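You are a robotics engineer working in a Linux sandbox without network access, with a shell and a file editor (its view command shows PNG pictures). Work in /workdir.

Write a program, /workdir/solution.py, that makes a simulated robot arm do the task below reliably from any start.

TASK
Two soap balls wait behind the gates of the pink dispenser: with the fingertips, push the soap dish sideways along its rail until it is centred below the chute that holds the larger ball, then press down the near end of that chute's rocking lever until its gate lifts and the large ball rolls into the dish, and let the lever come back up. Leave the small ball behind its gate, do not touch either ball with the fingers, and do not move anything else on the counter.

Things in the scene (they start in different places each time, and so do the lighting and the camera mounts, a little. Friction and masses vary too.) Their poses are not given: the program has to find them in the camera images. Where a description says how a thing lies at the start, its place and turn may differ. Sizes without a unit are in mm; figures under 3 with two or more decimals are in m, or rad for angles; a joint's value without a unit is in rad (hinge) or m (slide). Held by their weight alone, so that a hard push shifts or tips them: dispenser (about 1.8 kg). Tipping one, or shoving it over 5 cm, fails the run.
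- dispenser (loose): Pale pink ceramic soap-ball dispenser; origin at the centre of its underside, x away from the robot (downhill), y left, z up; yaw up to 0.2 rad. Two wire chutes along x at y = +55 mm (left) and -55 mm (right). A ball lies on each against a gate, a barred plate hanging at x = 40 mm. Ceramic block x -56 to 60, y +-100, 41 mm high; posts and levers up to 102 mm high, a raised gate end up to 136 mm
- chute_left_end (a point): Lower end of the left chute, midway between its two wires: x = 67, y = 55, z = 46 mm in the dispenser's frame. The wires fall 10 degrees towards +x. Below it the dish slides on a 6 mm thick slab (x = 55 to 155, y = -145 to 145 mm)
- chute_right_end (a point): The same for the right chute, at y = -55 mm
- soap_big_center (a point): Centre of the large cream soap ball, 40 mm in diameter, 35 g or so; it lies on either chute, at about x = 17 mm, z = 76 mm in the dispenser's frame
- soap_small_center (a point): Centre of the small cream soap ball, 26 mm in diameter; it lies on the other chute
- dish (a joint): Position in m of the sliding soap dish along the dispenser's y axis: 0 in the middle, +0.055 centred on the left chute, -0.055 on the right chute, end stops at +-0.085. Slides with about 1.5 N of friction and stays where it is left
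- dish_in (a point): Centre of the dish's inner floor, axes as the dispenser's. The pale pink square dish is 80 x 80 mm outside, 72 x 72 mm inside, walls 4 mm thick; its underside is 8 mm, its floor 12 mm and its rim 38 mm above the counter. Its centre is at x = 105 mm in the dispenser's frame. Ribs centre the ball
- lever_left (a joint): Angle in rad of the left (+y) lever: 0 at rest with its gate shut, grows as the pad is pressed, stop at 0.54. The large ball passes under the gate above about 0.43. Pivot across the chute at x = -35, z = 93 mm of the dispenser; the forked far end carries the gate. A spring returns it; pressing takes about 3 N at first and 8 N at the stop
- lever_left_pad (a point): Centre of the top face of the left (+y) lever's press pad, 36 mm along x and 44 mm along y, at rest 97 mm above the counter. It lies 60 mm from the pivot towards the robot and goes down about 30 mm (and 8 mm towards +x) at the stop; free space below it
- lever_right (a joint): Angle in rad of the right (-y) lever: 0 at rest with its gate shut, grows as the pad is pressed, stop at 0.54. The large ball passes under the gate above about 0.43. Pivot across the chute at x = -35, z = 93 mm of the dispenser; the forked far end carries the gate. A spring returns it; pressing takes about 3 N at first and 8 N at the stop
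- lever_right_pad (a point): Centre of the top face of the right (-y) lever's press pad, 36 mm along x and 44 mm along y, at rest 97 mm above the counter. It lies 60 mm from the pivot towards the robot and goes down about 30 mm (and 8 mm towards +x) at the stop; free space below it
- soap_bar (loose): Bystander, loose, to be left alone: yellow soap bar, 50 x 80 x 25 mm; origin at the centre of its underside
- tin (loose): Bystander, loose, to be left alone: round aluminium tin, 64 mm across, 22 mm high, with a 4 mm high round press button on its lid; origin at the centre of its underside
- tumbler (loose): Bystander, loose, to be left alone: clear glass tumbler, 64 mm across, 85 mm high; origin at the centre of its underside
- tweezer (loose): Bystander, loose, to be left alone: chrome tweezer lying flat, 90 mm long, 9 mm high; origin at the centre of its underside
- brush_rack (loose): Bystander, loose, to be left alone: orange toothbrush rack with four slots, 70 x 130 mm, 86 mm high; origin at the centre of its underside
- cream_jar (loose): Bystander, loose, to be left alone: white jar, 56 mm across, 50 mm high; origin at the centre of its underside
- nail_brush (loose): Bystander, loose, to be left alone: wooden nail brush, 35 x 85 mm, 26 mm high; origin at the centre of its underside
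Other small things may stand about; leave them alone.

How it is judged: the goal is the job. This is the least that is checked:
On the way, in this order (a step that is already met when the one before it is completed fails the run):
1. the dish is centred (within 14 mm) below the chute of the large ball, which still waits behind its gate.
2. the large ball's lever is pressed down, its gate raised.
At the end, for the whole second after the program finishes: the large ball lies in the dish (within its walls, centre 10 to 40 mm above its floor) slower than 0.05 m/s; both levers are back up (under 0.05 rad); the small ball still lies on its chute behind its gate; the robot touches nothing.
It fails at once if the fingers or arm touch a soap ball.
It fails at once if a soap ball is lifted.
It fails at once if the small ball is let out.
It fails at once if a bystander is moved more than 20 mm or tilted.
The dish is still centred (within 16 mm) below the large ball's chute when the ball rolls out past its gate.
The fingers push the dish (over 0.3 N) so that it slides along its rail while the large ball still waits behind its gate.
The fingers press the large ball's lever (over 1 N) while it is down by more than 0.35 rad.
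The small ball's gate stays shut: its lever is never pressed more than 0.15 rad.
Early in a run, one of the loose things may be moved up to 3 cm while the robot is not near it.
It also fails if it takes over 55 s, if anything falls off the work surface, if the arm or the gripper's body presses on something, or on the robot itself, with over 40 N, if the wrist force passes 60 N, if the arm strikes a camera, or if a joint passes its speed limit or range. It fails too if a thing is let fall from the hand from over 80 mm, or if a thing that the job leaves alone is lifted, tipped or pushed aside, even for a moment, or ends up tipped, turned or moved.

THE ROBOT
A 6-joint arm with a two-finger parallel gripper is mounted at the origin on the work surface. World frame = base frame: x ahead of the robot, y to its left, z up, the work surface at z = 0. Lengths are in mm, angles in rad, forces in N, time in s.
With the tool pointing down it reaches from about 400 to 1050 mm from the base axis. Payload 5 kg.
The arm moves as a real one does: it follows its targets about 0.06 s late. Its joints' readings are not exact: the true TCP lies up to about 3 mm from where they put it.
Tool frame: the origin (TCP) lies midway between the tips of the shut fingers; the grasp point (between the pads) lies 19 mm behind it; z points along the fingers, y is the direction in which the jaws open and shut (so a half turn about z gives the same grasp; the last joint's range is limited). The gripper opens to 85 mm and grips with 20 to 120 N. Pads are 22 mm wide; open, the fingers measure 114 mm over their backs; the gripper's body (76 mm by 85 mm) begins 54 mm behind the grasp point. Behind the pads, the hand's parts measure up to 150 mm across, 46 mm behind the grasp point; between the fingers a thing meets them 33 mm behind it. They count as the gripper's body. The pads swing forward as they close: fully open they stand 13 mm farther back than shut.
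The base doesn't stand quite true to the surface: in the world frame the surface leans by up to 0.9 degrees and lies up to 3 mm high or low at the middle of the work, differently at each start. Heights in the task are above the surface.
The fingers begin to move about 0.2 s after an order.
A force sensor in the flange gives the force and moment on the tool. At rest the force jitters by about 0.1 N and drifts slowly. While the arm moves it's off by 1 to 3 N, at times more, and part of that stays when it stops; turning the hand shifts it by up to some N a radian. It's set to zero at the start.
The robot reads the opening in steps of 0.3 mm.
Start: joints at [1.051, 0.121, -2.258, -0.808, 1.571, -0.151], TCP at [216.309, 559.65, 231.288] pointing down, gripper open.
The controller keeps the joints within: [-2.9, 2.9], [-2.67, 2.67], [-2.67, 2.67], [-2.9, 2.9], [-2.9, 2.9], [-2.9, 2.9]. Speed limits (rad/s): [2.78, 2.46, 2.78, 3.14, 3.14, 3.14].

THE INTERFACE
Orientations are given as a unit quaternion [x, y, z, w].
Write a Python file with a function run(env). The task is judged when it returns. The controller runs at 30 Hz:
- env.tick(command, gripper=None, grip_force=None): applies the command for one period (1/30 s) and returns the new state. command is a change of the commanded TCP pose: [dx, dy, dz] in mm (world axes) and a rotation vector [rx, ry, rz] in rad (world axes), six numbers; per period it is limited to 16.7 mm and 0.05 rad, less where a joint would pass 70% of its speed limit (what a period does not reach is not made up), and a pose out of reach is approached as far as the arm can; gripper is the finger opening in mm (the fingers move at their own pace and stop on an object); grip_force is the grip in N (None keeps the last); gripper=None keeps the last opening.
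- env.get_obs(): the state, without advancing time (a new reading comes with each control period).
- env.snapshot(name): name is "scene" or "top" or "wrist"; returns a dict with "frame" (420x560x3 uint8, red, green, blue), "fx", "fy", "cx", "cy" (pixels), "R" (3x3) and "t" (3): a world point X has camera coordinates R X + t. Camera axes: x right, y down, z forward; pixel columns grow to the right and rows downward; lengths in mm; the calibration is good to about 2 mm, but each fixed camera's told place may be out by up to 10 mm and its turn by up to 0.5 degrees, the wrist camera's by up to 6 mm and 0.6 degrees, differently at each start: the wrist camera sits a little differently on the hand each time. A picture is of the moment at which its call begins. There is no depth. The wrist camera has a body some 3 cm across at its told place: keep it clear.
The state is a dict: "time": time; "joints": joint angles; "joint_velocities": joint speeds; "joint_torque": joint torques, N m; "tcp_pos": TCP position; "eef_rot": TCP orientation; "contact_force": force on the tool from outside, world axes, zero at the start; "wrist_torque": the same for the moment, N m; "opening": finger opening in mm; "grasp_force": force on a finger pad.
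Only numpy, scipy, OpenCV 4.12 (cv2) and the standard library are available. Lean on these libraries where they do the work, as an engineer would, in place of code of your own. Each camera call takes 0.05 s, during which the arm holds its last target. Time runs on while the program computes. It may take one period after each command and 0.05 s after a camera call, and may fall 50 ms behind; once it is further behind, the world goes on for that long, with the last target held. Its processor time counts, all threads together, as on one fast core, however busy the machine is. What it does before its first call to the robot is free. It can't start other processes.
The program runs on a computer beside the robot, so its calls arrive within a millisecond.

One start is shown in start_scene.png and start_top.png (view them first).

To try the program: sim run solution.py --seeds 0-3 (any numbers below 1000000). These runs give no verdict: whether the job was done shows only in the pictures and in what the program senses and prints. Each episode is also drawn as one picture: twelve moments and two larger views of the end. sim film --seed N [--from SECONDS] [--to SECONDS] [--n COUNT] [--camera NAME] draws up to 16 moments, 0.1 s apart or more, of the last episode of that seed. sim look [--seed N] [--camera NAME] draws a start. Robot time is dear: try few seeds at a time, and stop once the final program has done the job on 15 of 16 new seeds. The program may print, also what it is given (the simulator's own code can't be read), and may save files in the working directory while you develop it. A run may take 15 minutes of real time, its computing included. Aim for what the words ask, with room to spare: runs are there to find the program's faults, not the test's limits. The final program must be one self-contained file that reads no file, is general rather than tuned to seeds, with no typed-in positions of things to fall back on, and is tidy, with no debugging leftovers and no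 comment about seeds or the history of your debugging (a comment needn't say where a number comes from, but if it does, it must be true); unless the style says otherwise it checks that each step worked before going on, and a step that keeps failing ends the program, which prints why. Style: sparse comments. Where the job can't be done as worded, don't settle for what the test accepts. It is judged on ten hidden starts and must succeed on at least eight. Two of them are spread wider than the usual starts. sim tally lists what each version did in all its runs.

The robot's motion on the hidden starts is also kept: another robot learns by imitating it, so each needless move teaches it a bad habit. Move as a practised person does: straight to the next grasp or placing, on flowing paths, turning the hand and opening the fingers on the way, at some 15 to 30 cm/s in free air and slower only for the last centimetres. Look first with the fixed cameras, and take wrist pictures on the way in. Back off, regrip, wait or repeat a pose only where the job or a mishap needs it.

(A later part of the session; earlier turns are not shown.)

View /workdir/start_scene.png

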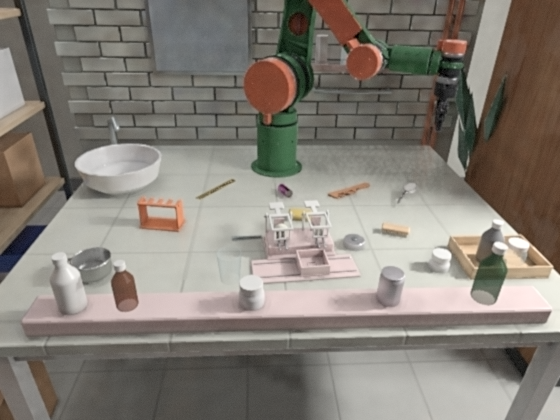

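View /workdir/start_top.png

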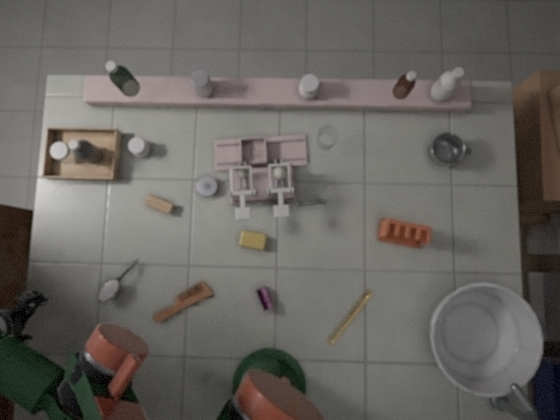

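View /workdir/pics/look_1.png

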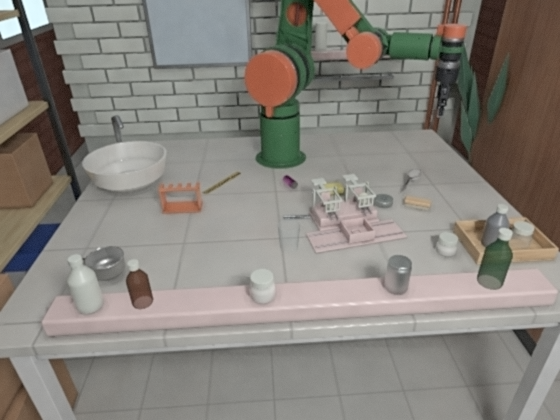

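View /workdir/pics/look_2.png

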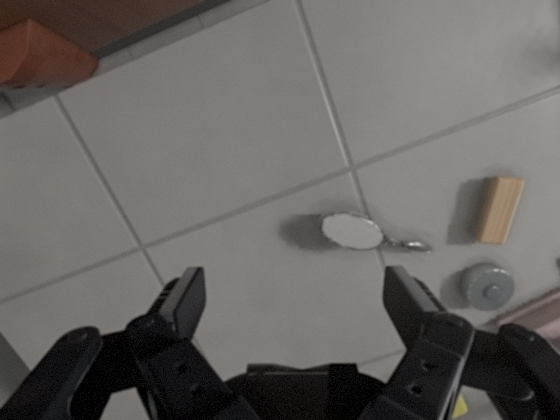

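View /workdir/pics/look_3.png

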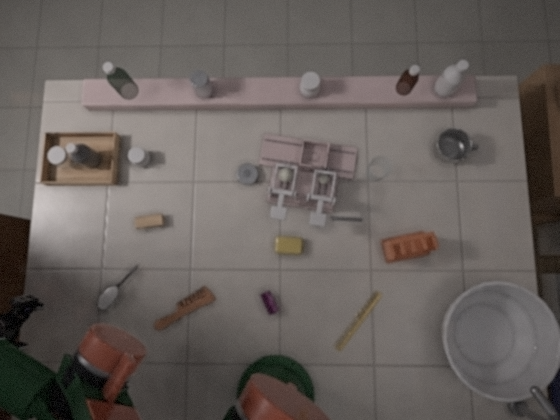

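```bash
cd /workdir; mkdir -p data; cat > grab.py <<'E'
import pickle,os,numpy as np
def run(env):
    d={n:env.snapshot(n) for n in("top","scene","wrist")}
    d['obs']=env.get_obs()
    k=len([f for f in os.listdir('/workdir/data') if f.startswith('g')])
    import hashlib
    h=hashlib.md5(d['top']['t'].tobytes()).hexdigest()[:6]
    pickle.dump(d,open(f'/workdir/data/g_{h}.pkl','wb'))
    print(h)
    if k==0:
        print(d['obs'])
        for n in("top","scene","wrist"): print(n,{a:b for a,b in d[n].items() if a!='frame'}, -d[n]['R'].T@d[n]['t'])
E
time sim run grab.py --seeds 0-11; ls data pics
```

```text
seed 0: ran (1.45 s)
  peaks (forces smoothed over 0.04 s; joint_speed as a share of its limit): {'wrist_N': 0.05, 'joint_speed': 0.0}
  printed:
    e89979
seed 1: ran (1.45 s)
  peaks (forces smoothed over 0.04 s; joint_speed as a share of its limit): {'wrist_N': 0.04, 'joint_speed': 0.0}
  printed:
    a19525
    {'time': 0.15, 'joints': array([ 1.0508841 ,  0.12109837, -2.25866891, -0.80827691,  1.57078798,
           -0.15108123]), 'joint_velocities': array([-1.51042201e-04, -1.72255210e-03, -5.69934979e-04, -1.15296587e-03,
           -8.49322539e-05, -6.03457825e-05]), 'joint_torque': array([-5.26828817e-01, -5.08146519e+01,  3.19129851e+01, -9.93990679e+00,
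            1.62609590e-02, -3.78994998e-02]), 'tcp_pos': array([216.16156726, 559.36882618, 230.91468942]), 'eef_rot': array([ 8.24780312e-01,  5.65453196e-01, -3.10674744e-04,  1.54669193e-04]), 'contact_force': array([0.00141888, 0.07059495, 0.02801397]), 'wrist_torque': array([-0.00059103, -0.00404756,  0.00894657]), 'grasp_force': 0.0, 'opening': 85.47}
    top {'fx': 405.4610689920778, 'fy': 405.4610689920778, 'cx': 277.2218401613536, 'cy': 206.85274637045555, 'R': array([[ 0.01464049, -0.99959078,  0.02457505],
           [-0.98855964, -0.01816013, -0.14973325],
           [ 0.15011826, -0.02210173, -0.98842097]]), 't': array([ -43.72474989,  535.47431642, 1139.62082376])} [ 358.91055808   -8.79497944 1207.67796986]
    scene {'fx': 417.12432144078224, 'fy': 417.12432144078224, 'cx': 279.50115640026615, 'cy': 210.38481358878803, 'R': array([[ 0.06206159,  0.99792931, -0.01689506],
           [ 0.51568312, -0.04655447, -0.85551365],
           [-0.85452869,  0.04438204, -0.51750454]]), 't': array([   5.24462165, -230.30411159, 1773.96136606])} [1634.33933598  -94.6874647   721.09336222]
    wrist {'fx': 302.0816481157841, 'fy': 302.0816481157841, 'cx': 283.9036424423705, 'cy': 207.17116015345277, 'R': array([[ 9.32985304e-01, -3.59914432e-01, -1.56515463e-04],
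           [-3.44015019e-01, -8.91897834e-01,  2.93550542e-01],
           [-1.05792672e-01, -2.73824498e-01, -9.55943542e-01]]), 't': array([  9.23906722, 535.5929836 , 554.43930804])} [234.28773241 632.83856066 372.79051132]
seed 2: ran (1.45 s)
  peaks (forces smoothed over 0.04 s; joint_speed as a share of its limit): {'wrist_N': 0.03, 'joint_speed': 0.0}
  printed:
    fe8836
seed 3: ran (1.45 s)
  peaks (forces smoothed over 0.04 s; joint_speed as a share of its limit): {'wrist_N': 0.03, 'joint_speed': 0.0}
  printed:
    8a18bb
seed 4: ran (1.45 s)
  peaks (forces smoothed over 0.04 s; joint_speed as a share of its limit): {'wrist_N': 0.03, 'joint_speed': 0.0}
  printed:
    2f1414
seed 5: ran (1.45 s)
  peaks (forces smoothed over 0.04 s; joint_speed as a share of its limit): {'wrist_N': 0.03, 'joint_speed': 0.0}
  printed:
    0aaf01
seed 6: ran (1.45 s)
  peaks (forces smoothed over 0.04 s; joint_speed as a share of its limit): {'wrist_N': 0.02, 'joint_speed': 0.0}
  printed:
    ec3d38
seed 7: ran (1.45 s)
  peaks (forces smoothed over 0.04 s; joint_speed as a share of its limit): {'wrist_N': 0.02, 'joint_speed': 0.0}
  printed:
    6ab1e0
seed 8: ran (1.45 s)
  peaks (forces smoothed over 0.04 s; joint_speed as a share of its limit): {'wrist_N': 0.02, 'joint_speed': 0.0}
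  printed:
    5fa9d1
seed 9: ran (1.45 s)
  peaks (forces smoothed over 0.04 s; joint_speed as a share of its limit): {'wrist_N': 0.03, 'joint_speed': 0.0}
  printed:
    00db1a
seed 10: ran (1.45 s)
  peaks (forces smoothed over 0.04 s; joint_speed as a share of its limit): {'wrist_N': 0.03, 'joint_speed': 0.0}
  printed:
    dfac97
seed 11: ran (1.45 s)
  peaks (forces smoothed over 0.04 s; joint_speed as a share of its limit): {'wrist_N': 0.03, 'joint_speed': 0.0}
  printed:
    126110
12 run
data:
g_00db1a.pkl
g_0aaf01.pkl
g_126110.pkl
g_2f1414.pkl
g_5fa9d1.pkl
g_6ab1e0.pkl
g_8a18bb.pkl
g_a19525.pkl
g_dfac97.pkl
g_e89979.pkl
g_ec3d38.pkl
g_fe8836.pkl

pics:
look_1.png
look_2.png
look_3.png

real	0m20.230s
user	0m0.037s
sys	0m0.009s
```

```bash
cd /workdir/data; i=0; for h in e89979 a19525 fe8836 8a18bb 2f1414 0aaf01 ec3d38 6ab1e0 5fa9d1 00db1a dfac97 126110; do mv g_$h.pkl s$i.pkl; i=$((i+1)); done; cd ..; python3 -c "
import cv2,numpy as np,pickle
D=[pickle.load(open(f'data/s{i}.pkl','rb')) for i in range(12)]
for n,sl in(('top',np.s_[90:270,170:390]),('scene',np.s_[150:330,190:410])):
  im=[cv2.resize(d[n]['frame'][sl][...,::-1],None,fx=2.2,fy=2.2,interpolation=cv2.INTER_CUBIC) for d in D]
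  cv2.imwrite(n+'.png',np.vstack([np.hstack(im[i:i+4]) for i in(0,4,8)]))
from scipy.spatial.transform import Rotation as Ro
for d in D:
  w=d['wrist'];o=d['obs'];Rt=Ro.from_quat(o['eef_rot']).as_matrix()
  print(Rt.T@(-w['R'].T@w['t']-o['tcp_pos']), (w['R']@Rt).round(3).ravel(),w['fx'],o['tcp_pos'])
print(Rt)
"
```

View /workdir/top.png

View /workdir/scene.png

```text
[  74.97260344   -9.55134273 -141.97116477] [ 0.001  1.     0.    -0.956  0.001 -0.293 -0.293  0.     0.956] 302.0816481157841 [216.25041125 559.57678493 231.13141624]
[  74.96625266   -9.59417884 -141.92646434] [ 0.001  1.     0.    -0.956  0.001 -0.293 -0.293  0.     0.956] 302.0816481157841 [216.16156726 559.36882618 230.91468942]
[  74.94309654   -9.55420854 -141.90758355] [ 0.001  1.     0.    -0.956  0.001 -0.293 -0.293  0.     0.956] 302.0816481157841 [216.13930669 559.40998812 230.95083255]
[  74.95509532   -9.53974718 -141.98387501] [ 0.001  1.     0.    -0.956  0.001 -0.293 -0.293  0.     0.956] 302.0816481157841 [216.10062822 559.3369498  230.81547243]
[  74.95708659   -9.57835602 -141.94747216] [ 0.001  1.     0.    -0.956  0.001 -0.293 -0.293  0.     0.956] 302.0816481157841 [216.15921658 559.37379545 230.90036214]
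[  74.96453673   -9.56192265 -141.99529792] [ 0.001  1.    -0.    -0.956  0.001 -0.293 -0.293  0.     0.956] 302.0816481157841 [216.23811726 559.58205303 231.11666735]
[  74.95561782   -9.58019092 -141.99500654] [ 0.001  1.     0.    -0.956  0.001 -0.293 -0.293  0.     0.956] 302.0816481157841 [216.1416649  559.37035039 230.8271774 ]
[  74.9702964    -9.61621775 -142.04039215] [ 0.001  1.     0.    -0.956  0.001 -0.293 -0.293  0.     0.956] 302.0816481157841 [216.14172349 559.28698604 230.72524723]
[  74.94899709   -9.56981223 -142.00276188] [ 0.001  1.    -0.    -0.956  0.001 -0.293 -0.293  0.     0.956] 302.0816481157841 [216.12805131 559.37366062 230.8273885 ]
[  74.97637017   -9.61041314 -142.0120975 ] [ 0.001  1.     0.    -0.956  0.001 -0.293 -0.293  0.     0.956] 302.0816481157841 [216.27991385 559.53968316 231.08804183]
[  74.97641174   -9.59787409 -142.04050762] [ 0.001  1.     0.    -0.956  0.001 -0.293 -0.293  0.     0.956] 302.0816481157841 [216.2707016  559.54534504 231.0355203 ]
[  74.95801402   -9.59683707 -141.96829814] [ 0.001  1.     0.    -0.956  0.001 -0.293 -0.293  0.     0.956] 302.0816481157841 [216.14030526 559.31596231 230.82420555]
[[ 3.60491755e-01  9.32762292e-01 -4.47365539e-04]
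 [ 9.32761899e-01 -3.60492017e-01 -8.63376616e-04]
 [-9.66596857e-04 -1.06045378e-04 -9.99999527e-01]]
```

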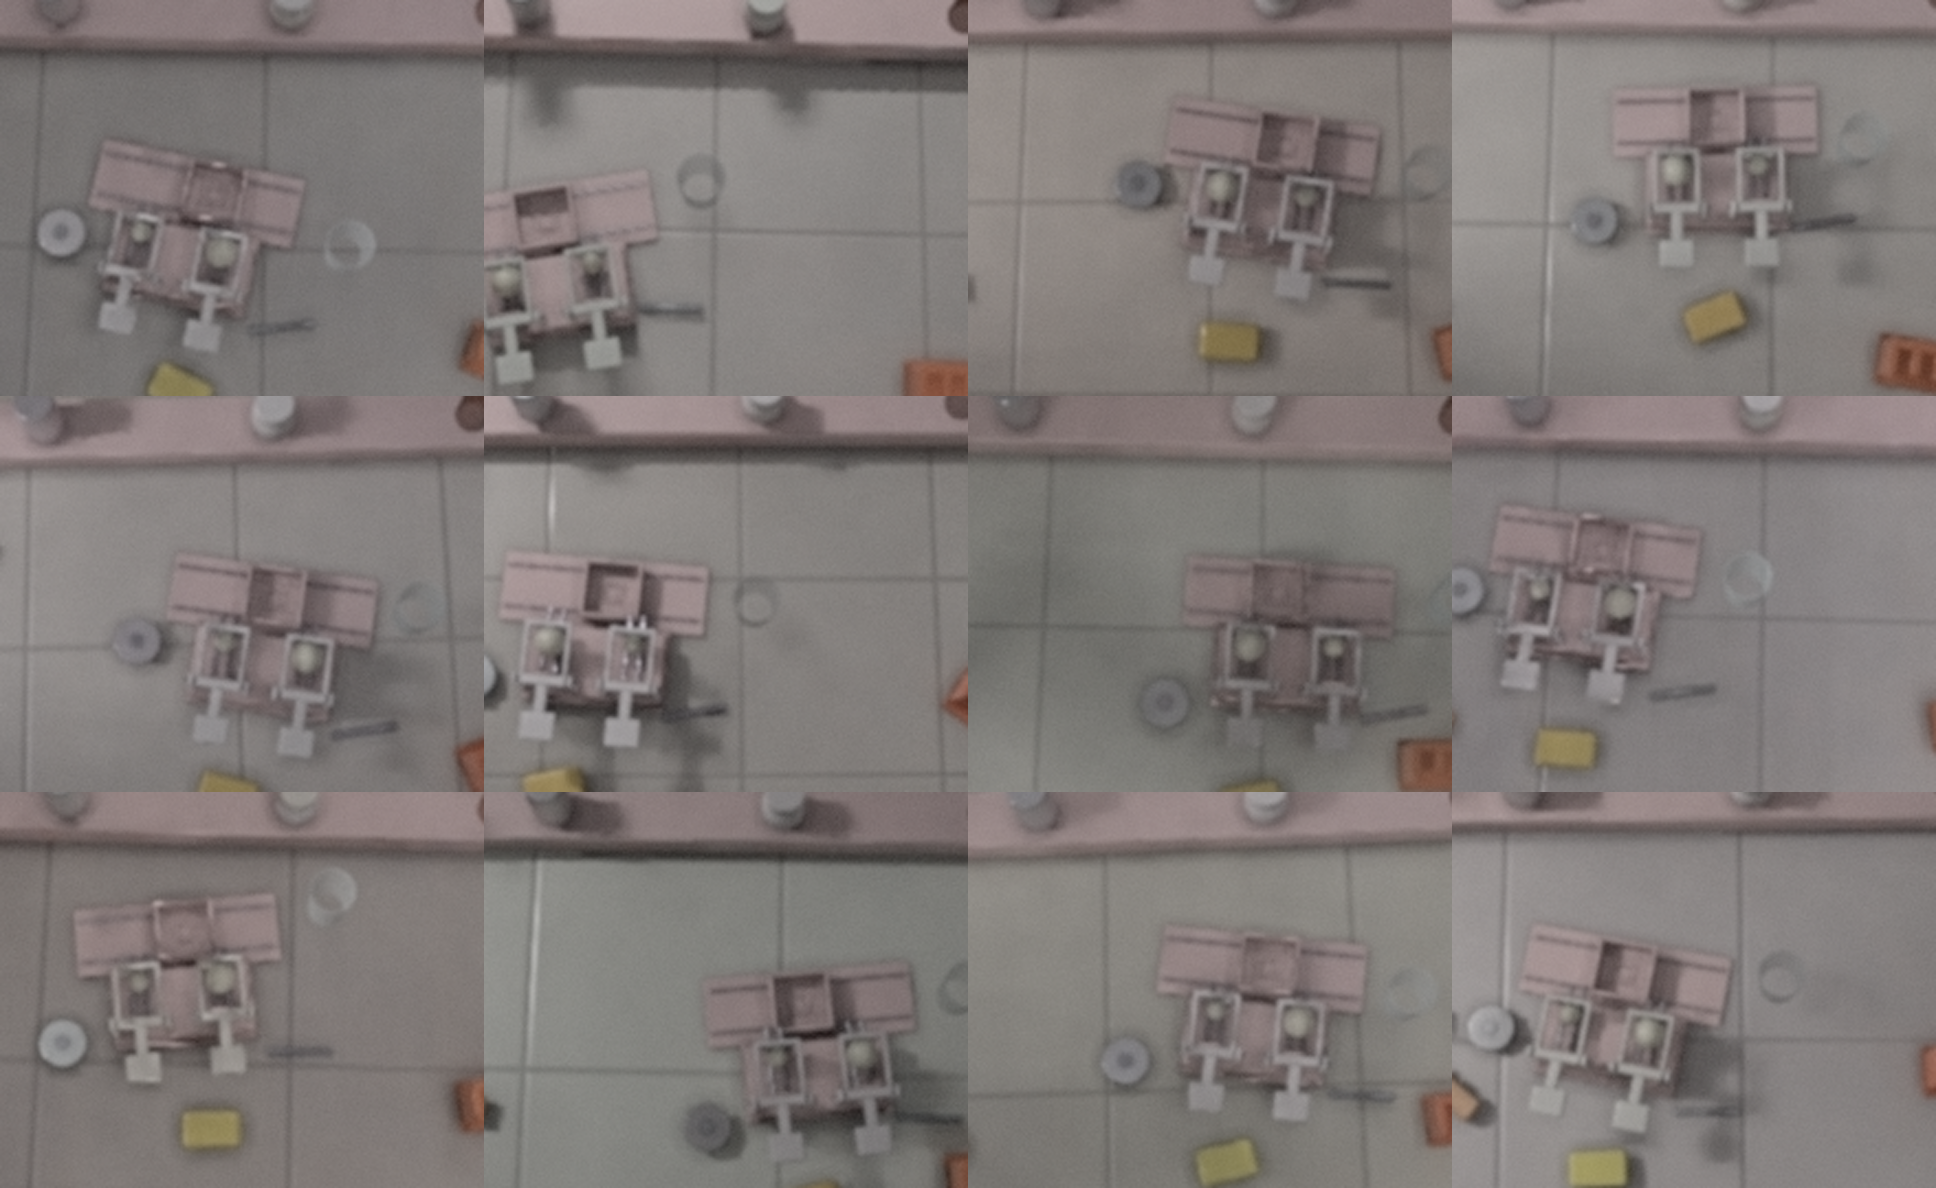

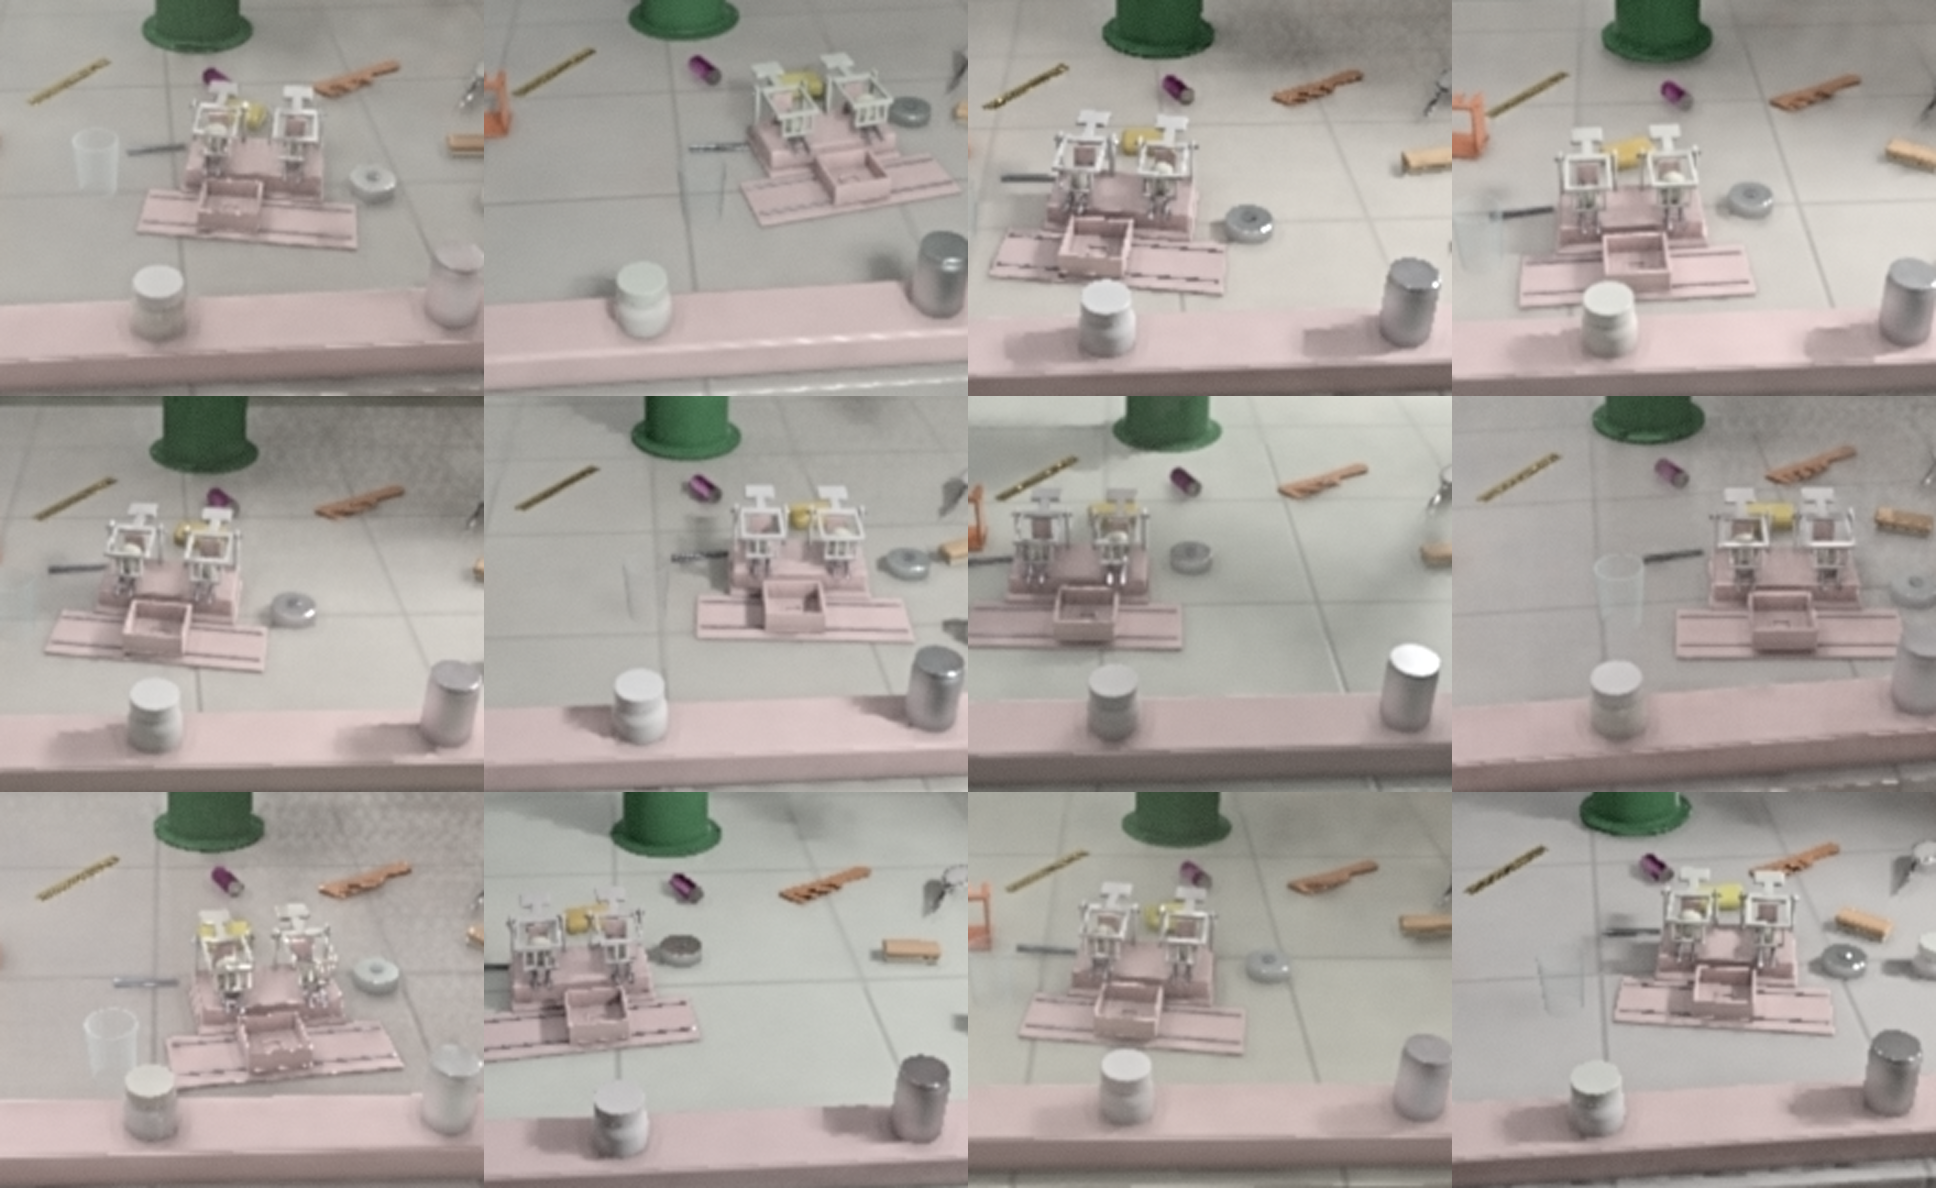

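```bash
cd /workdir; cat > v0.py <<'E'
import cv2,numpy as np
def project(cam,P):
    q=P@cam['R'].T+cam['t']
    return np.stack([cam['fx']*q[...,0]/q[...,2]+cam['cx'],cam['fy']*q[...,1]/q[...,2]+cam['cy']],-1)
def pinkness(fr):
    f=cv2.GaussianBlur(fr.astype(np.float32),(0,0),1.0)
    return (f[...,0]-f[...,1])/(f.sum(2)/3+10)
def coarse(cam):
    s=4.
    xs=np.arange(300,1150,s);ys=np.arange(-550,550,s)
    X,Y=np.meshgrid(xs,ys,indexing='ij')
    uv=project(cam,np.stack([X,Y,0*X+10],-1)).astype(np.float32)
    p=cv2.remap(pinkness(cam['frame']),uv,None,cv2.INTER_LINEAR)
    p=np.clip(p-np.median(p),0,0.12)
    g=np.arange(-55,56)*s;A,B=np.meshgrid(g,g,indexing='ij');best=(-1,)
    for yaw in np.arange(-.4,.41,.04):
        x=np.cos(yaw)*A+np.sin(yaw)*B+50;y=-np.sin(yaw)*A+np.cos(yaw)*B
        slab=(abs(x-105)<50)&(abs(y)<145);blk=(abs(x-2)<58)&(abs(y)<100)
        T=slab*1.+(blk&~slab)*np.where(abs(y)<25,1,.4)
        m=cv2.dilate((slab|blk).astype('u1'),np.ones((15,15)))>0
        T=np.where(m,T-T[m].mean(),0).astype('f4')
        r=cv2.matchTemplate(p,T,cv2.TM_CCORR)/(T**2).sum()
        i,j=np.unravel_index(r.argmax(),r.shape)
        if r[i,j]>best[0]:best=(r[i,j],xs[i+55]-50*np.cos(yaw),ys[j+55]-50*np.sin(yaw),yaw)
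    return best
E
python3 -c "
from v0 import *
import pickle,time
D=[pickle.load(open(f'data/s{i}.pkl','rb')) for i in range(12)]
for d in D:
  t=time.time();print(np.round(coarse(d['top']),3),time.time()-t)
im=[cv2.resize((255*(d['wrist']['frame'][230:420,120:480,::-1]/255)**.6).astype('u1'),None,fx=1.7,fy=1.7,interpolation=cv2.INTER_CUBIC) for d in D]
cv2.imwrite('z.png',np.vstack([np.hstack(im[i:i+3]) for i in(0,3,6,9)]))
"
```

View /workdir/z.png

```text
[ 5.90000e-02  5.34997e+02  4.79330e+01 -2.00000e-01] 0.0695042610168457
[6.30000e-02 4.86639e+02 1.82034e+02 1.60000e-01] 0.05009794235229492
[ 5.50000e-02  5.94639e+02 -7.80340e+01 -1.60000e-01] 0.05151820182800293
[ 5.9000e-02  6.1004e+02 -7.5999e+01  4.0000e-02] 0.053145408630371094
[ 6.30000e-02  5.26997e+02 -7.20670e+01 -2.00000e-01] 0.05246710777282715
[ 6.40000e-02  5.18360e+02  1.31986e+02 -1.20000e-01] 0.052846431732177734
[ 7.40000e-02  5.34040e+02 -1.52001e+02 -4.00000e-02] 0.05504775047302246
[ 6.30000e-02  5.86360e+02  1.35986e+02 -1.20000e-01] 0.042891502380371094
[5.1000e-02 6.0236e+02 4.4014e+01 1.2000e-01] 0.04132342338562012
[ 8.30000e-02  5.22360e+02 -1.47986e+02  1.20000e-01] 0.036997318267822266
[ 6.40000e-02  5.50639e+02 -7.00340e+01 -1.60000e-01] 0.037450313568115234
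[ 6.40000e-02  5.14997e+02  9.99330e+01 -2.00000e-01] 0.034136056900024414
```

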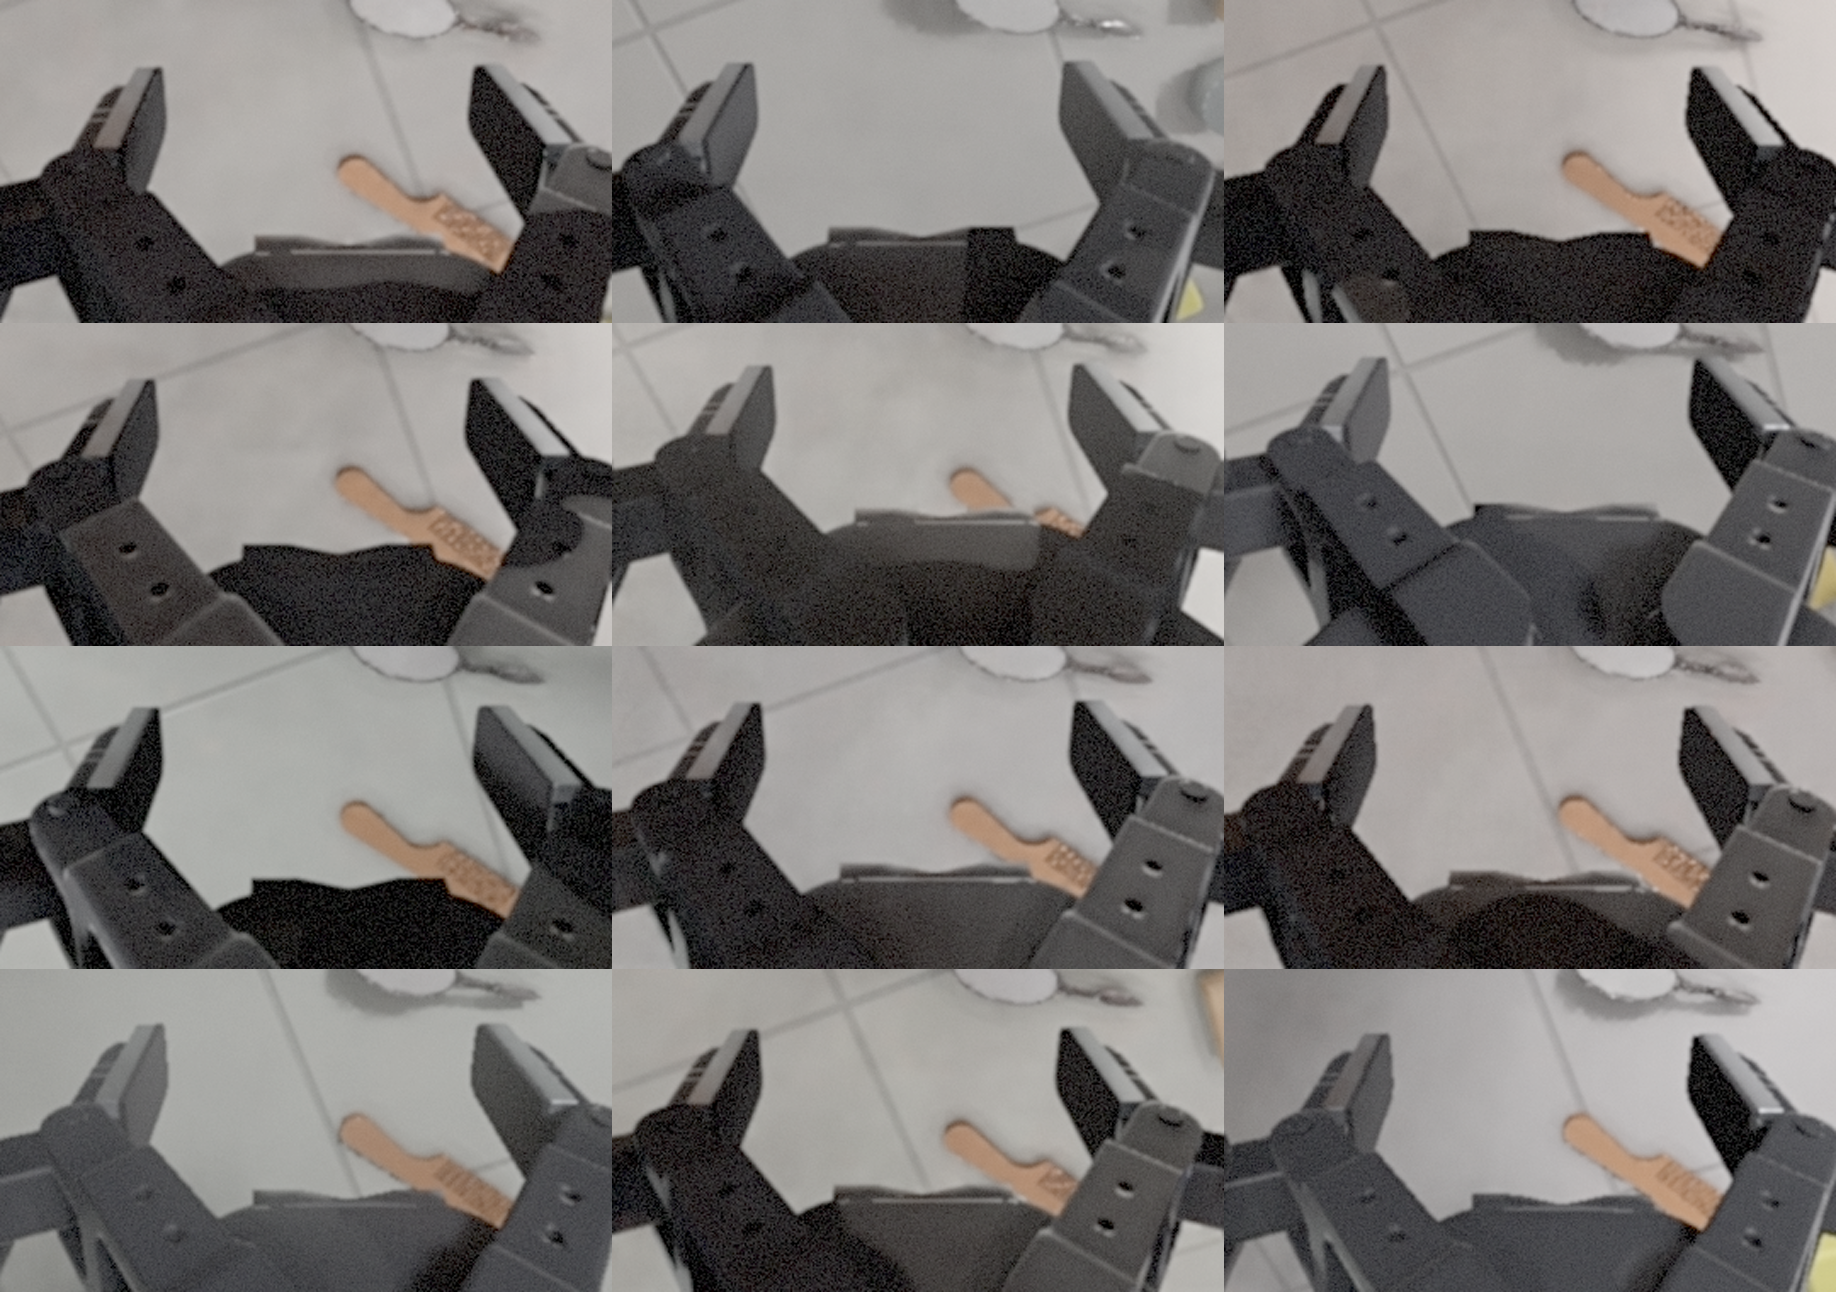

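```bash
cd /workdir; (cat v0.py; cat <<'E'
import pickle,hashlib
from scipy.spatial.transform import Rotation as Ro
def run(env):
    top=env.snapshot('top');L=[('top',top,env.get_obs()),('scene',env.snapshot('scene'),env.get_obs()),('wrist',env.snapshot('wrist'),env.get_obs())]
    _,x,y,yaw=coarse(top)
    o=env.get_obs();S={'p':o['tcp_pos'].copy(),'r':Ro.from_quat(o['eef_rot'])}
    Rz=Ro.from_euler('z',yaw);goal=Rz*Ro.from_euler('x',np.pi)
    def go(loc,T,snaps=(),g=None):
        p1=Rz.apply(loc)+[x,y,0];p0=S['p'].copy();r0=S['r'];rv=(goal*r0.inv()).as_rotvec();n=int(T*30);s0=0
        for i in range(1,n+1):
            u=i/n;s=u*u*(3-2*u)
            o=env.tick(np.r_[(p1-p0)*(s-s0),rv*(s-s0)],gripper=g);s0=s
            if i in snaps:L.append(('wrist',env.snapshot('wrist'),o))
        S['p']=p1;S['r']=goal
        for i in range(5):o=env.tick(np.zeros(6))
        L.append(('wrist',env.snapshot('wrist'),o))
    go([105,75,180],2.8,(42,52,62),g=0)
    go([105,75,90],.7)
    go([105,-75,130],1.)
    go([-95,-55,150],1.2)
    L.append(('scene',env.snapshot('scene'),env.get_obs()));L.append(('top',env.snapshot('top'),env.get_obs()))
    h=hashlib.md5(top['t'].tobytes()).hexdigest()[:6]
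    pickle.dump(L,open(f'/workdir/data/e_{h}.pkl','wb'));print(h,[round(l[2]['time'],2) for l in L])
E
) > explore.py; sim run explore.py --seeds 3; sim run explore.py --seeds 6
python3 -c "
import pickle,cv2,numpy as np
im=[]
for h in ('8a18bb','ec3d38'):
  L=pickle.load(open(f'data/e_{h}.pkl','rb'));im+=[l[1]['frame'][...,::-1] for l in L[3:11]]
cv2.imwrite('z.png',np.vstack([np.hstack(im[i:i+4]) for i in(0,4,8,12)]))"
```

View /workdir/z.png

```text
seed 3: ran (8.27 s)
  peaks (forces smoothed over 0.04 s; joint_speed as a share of its limit): {'wrist_N': 3.29, 'joint_speed': 0.26}
  printed:
    8a18bb [0.05, 0.1, 0.15, 1.55, 1.93, 2.32, 3.27, 4.18, 5.4, 6.82, 6.92, 6.97]
seed 3 drawn, picture: /workdir/pics/film_13_3.png
1 run
seed 6: ran (8.27 s)
  peaks (forces smoothed over 0.04 s; joint_speed as a share of its limit): {'wrist_N': 3.45, 'joint_speed': 0.3}
  printed:
    ec3d38 [0.05, 0.1, 0.15, 1.55, 1.93, 2.32, 3.27, 4.18, 5.4, 6.82, 6.92, 6.97]
seed 6 drawn, picture: /workdir/pics/film_14_6.png
1 run
```

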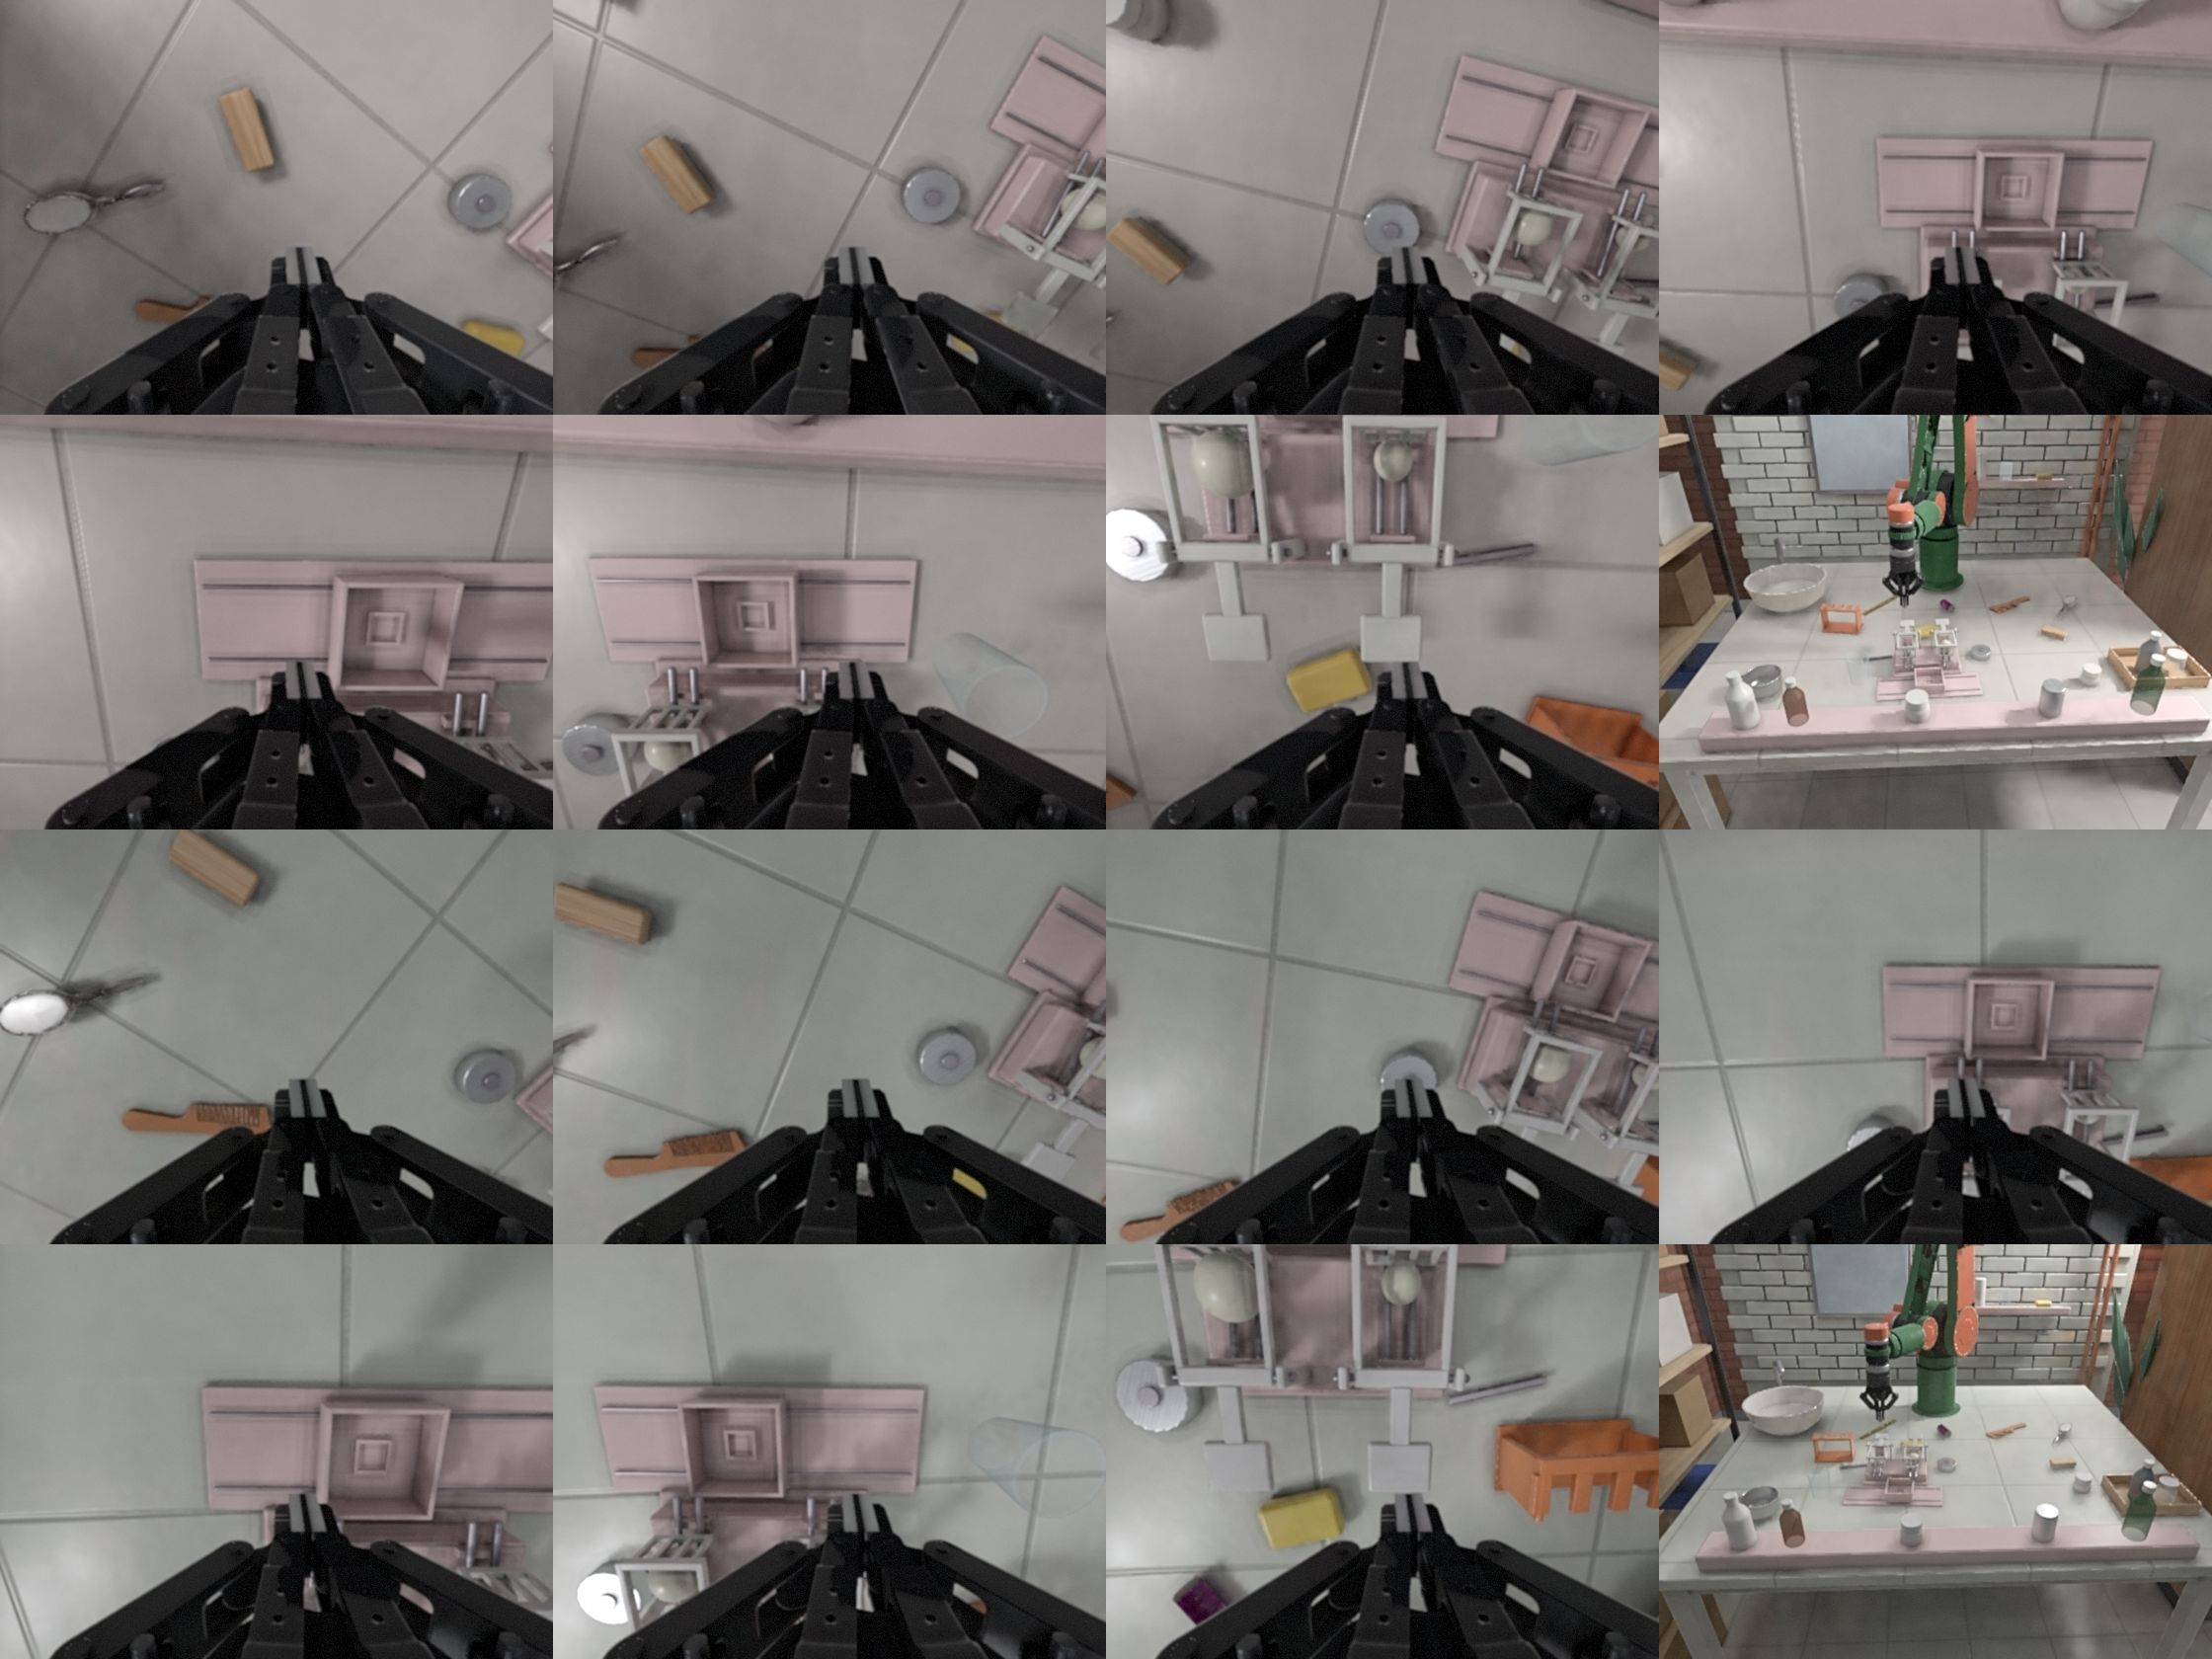

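```bash
cd /workdir; cat > ov.py <<'E'
from v0 import *
import pickle
from scipy.spatial.transform import Rotation as Ro
L=pickle.load(open('data/e_8a18bb.pkl','rb'))
_,x,y,yaw=coarse(L[0][1])
Rz=Ro.from_euler('z',yaw)
def rect(cam,z,xr,yr,s=.25):
    X,Y=np.meshgrid(np.arange(xr[1],xr[0],-s),np.arange(yr[1],yr[0],-s),indexing='ij')
    P=np.stack([X,Y,0*X+z],-1)@Rz.as_matrix().T+[x,y,0]
    im=cv2.remap(cam['frame'][...,::-1],project(cam,P).astype('f4'),None,cv2.INTER_CUBIC)
    im=cv2.convertScaleAbs(im,alpha=1.4)
    for v in range(xr[0],xr[1],10):
        r=int((xr[1]-v)/s);cv2.line(im,(0,r),(12,r),(0,0,255));cv2.putText(im,str(v),(14,r+4),0,.4,(255,0,0))
    for v in range(yr[0],yr[1],10):
        c=int((yr[1]-v)/s);cv2.line(im,(c,0),(c,12),(0,0,255));cv2.putText(im,str(v),(c-14,24),0,.38,(255,0,0))
    return im
cv2.imwrite('z.png',np.vstack([rect(L[8][1],6,(30,180),(-170,170)),rect(L[9][1],97,(-130,60),(-170,170))]))
E
python3 ov.py
```

View /workdir/z.png

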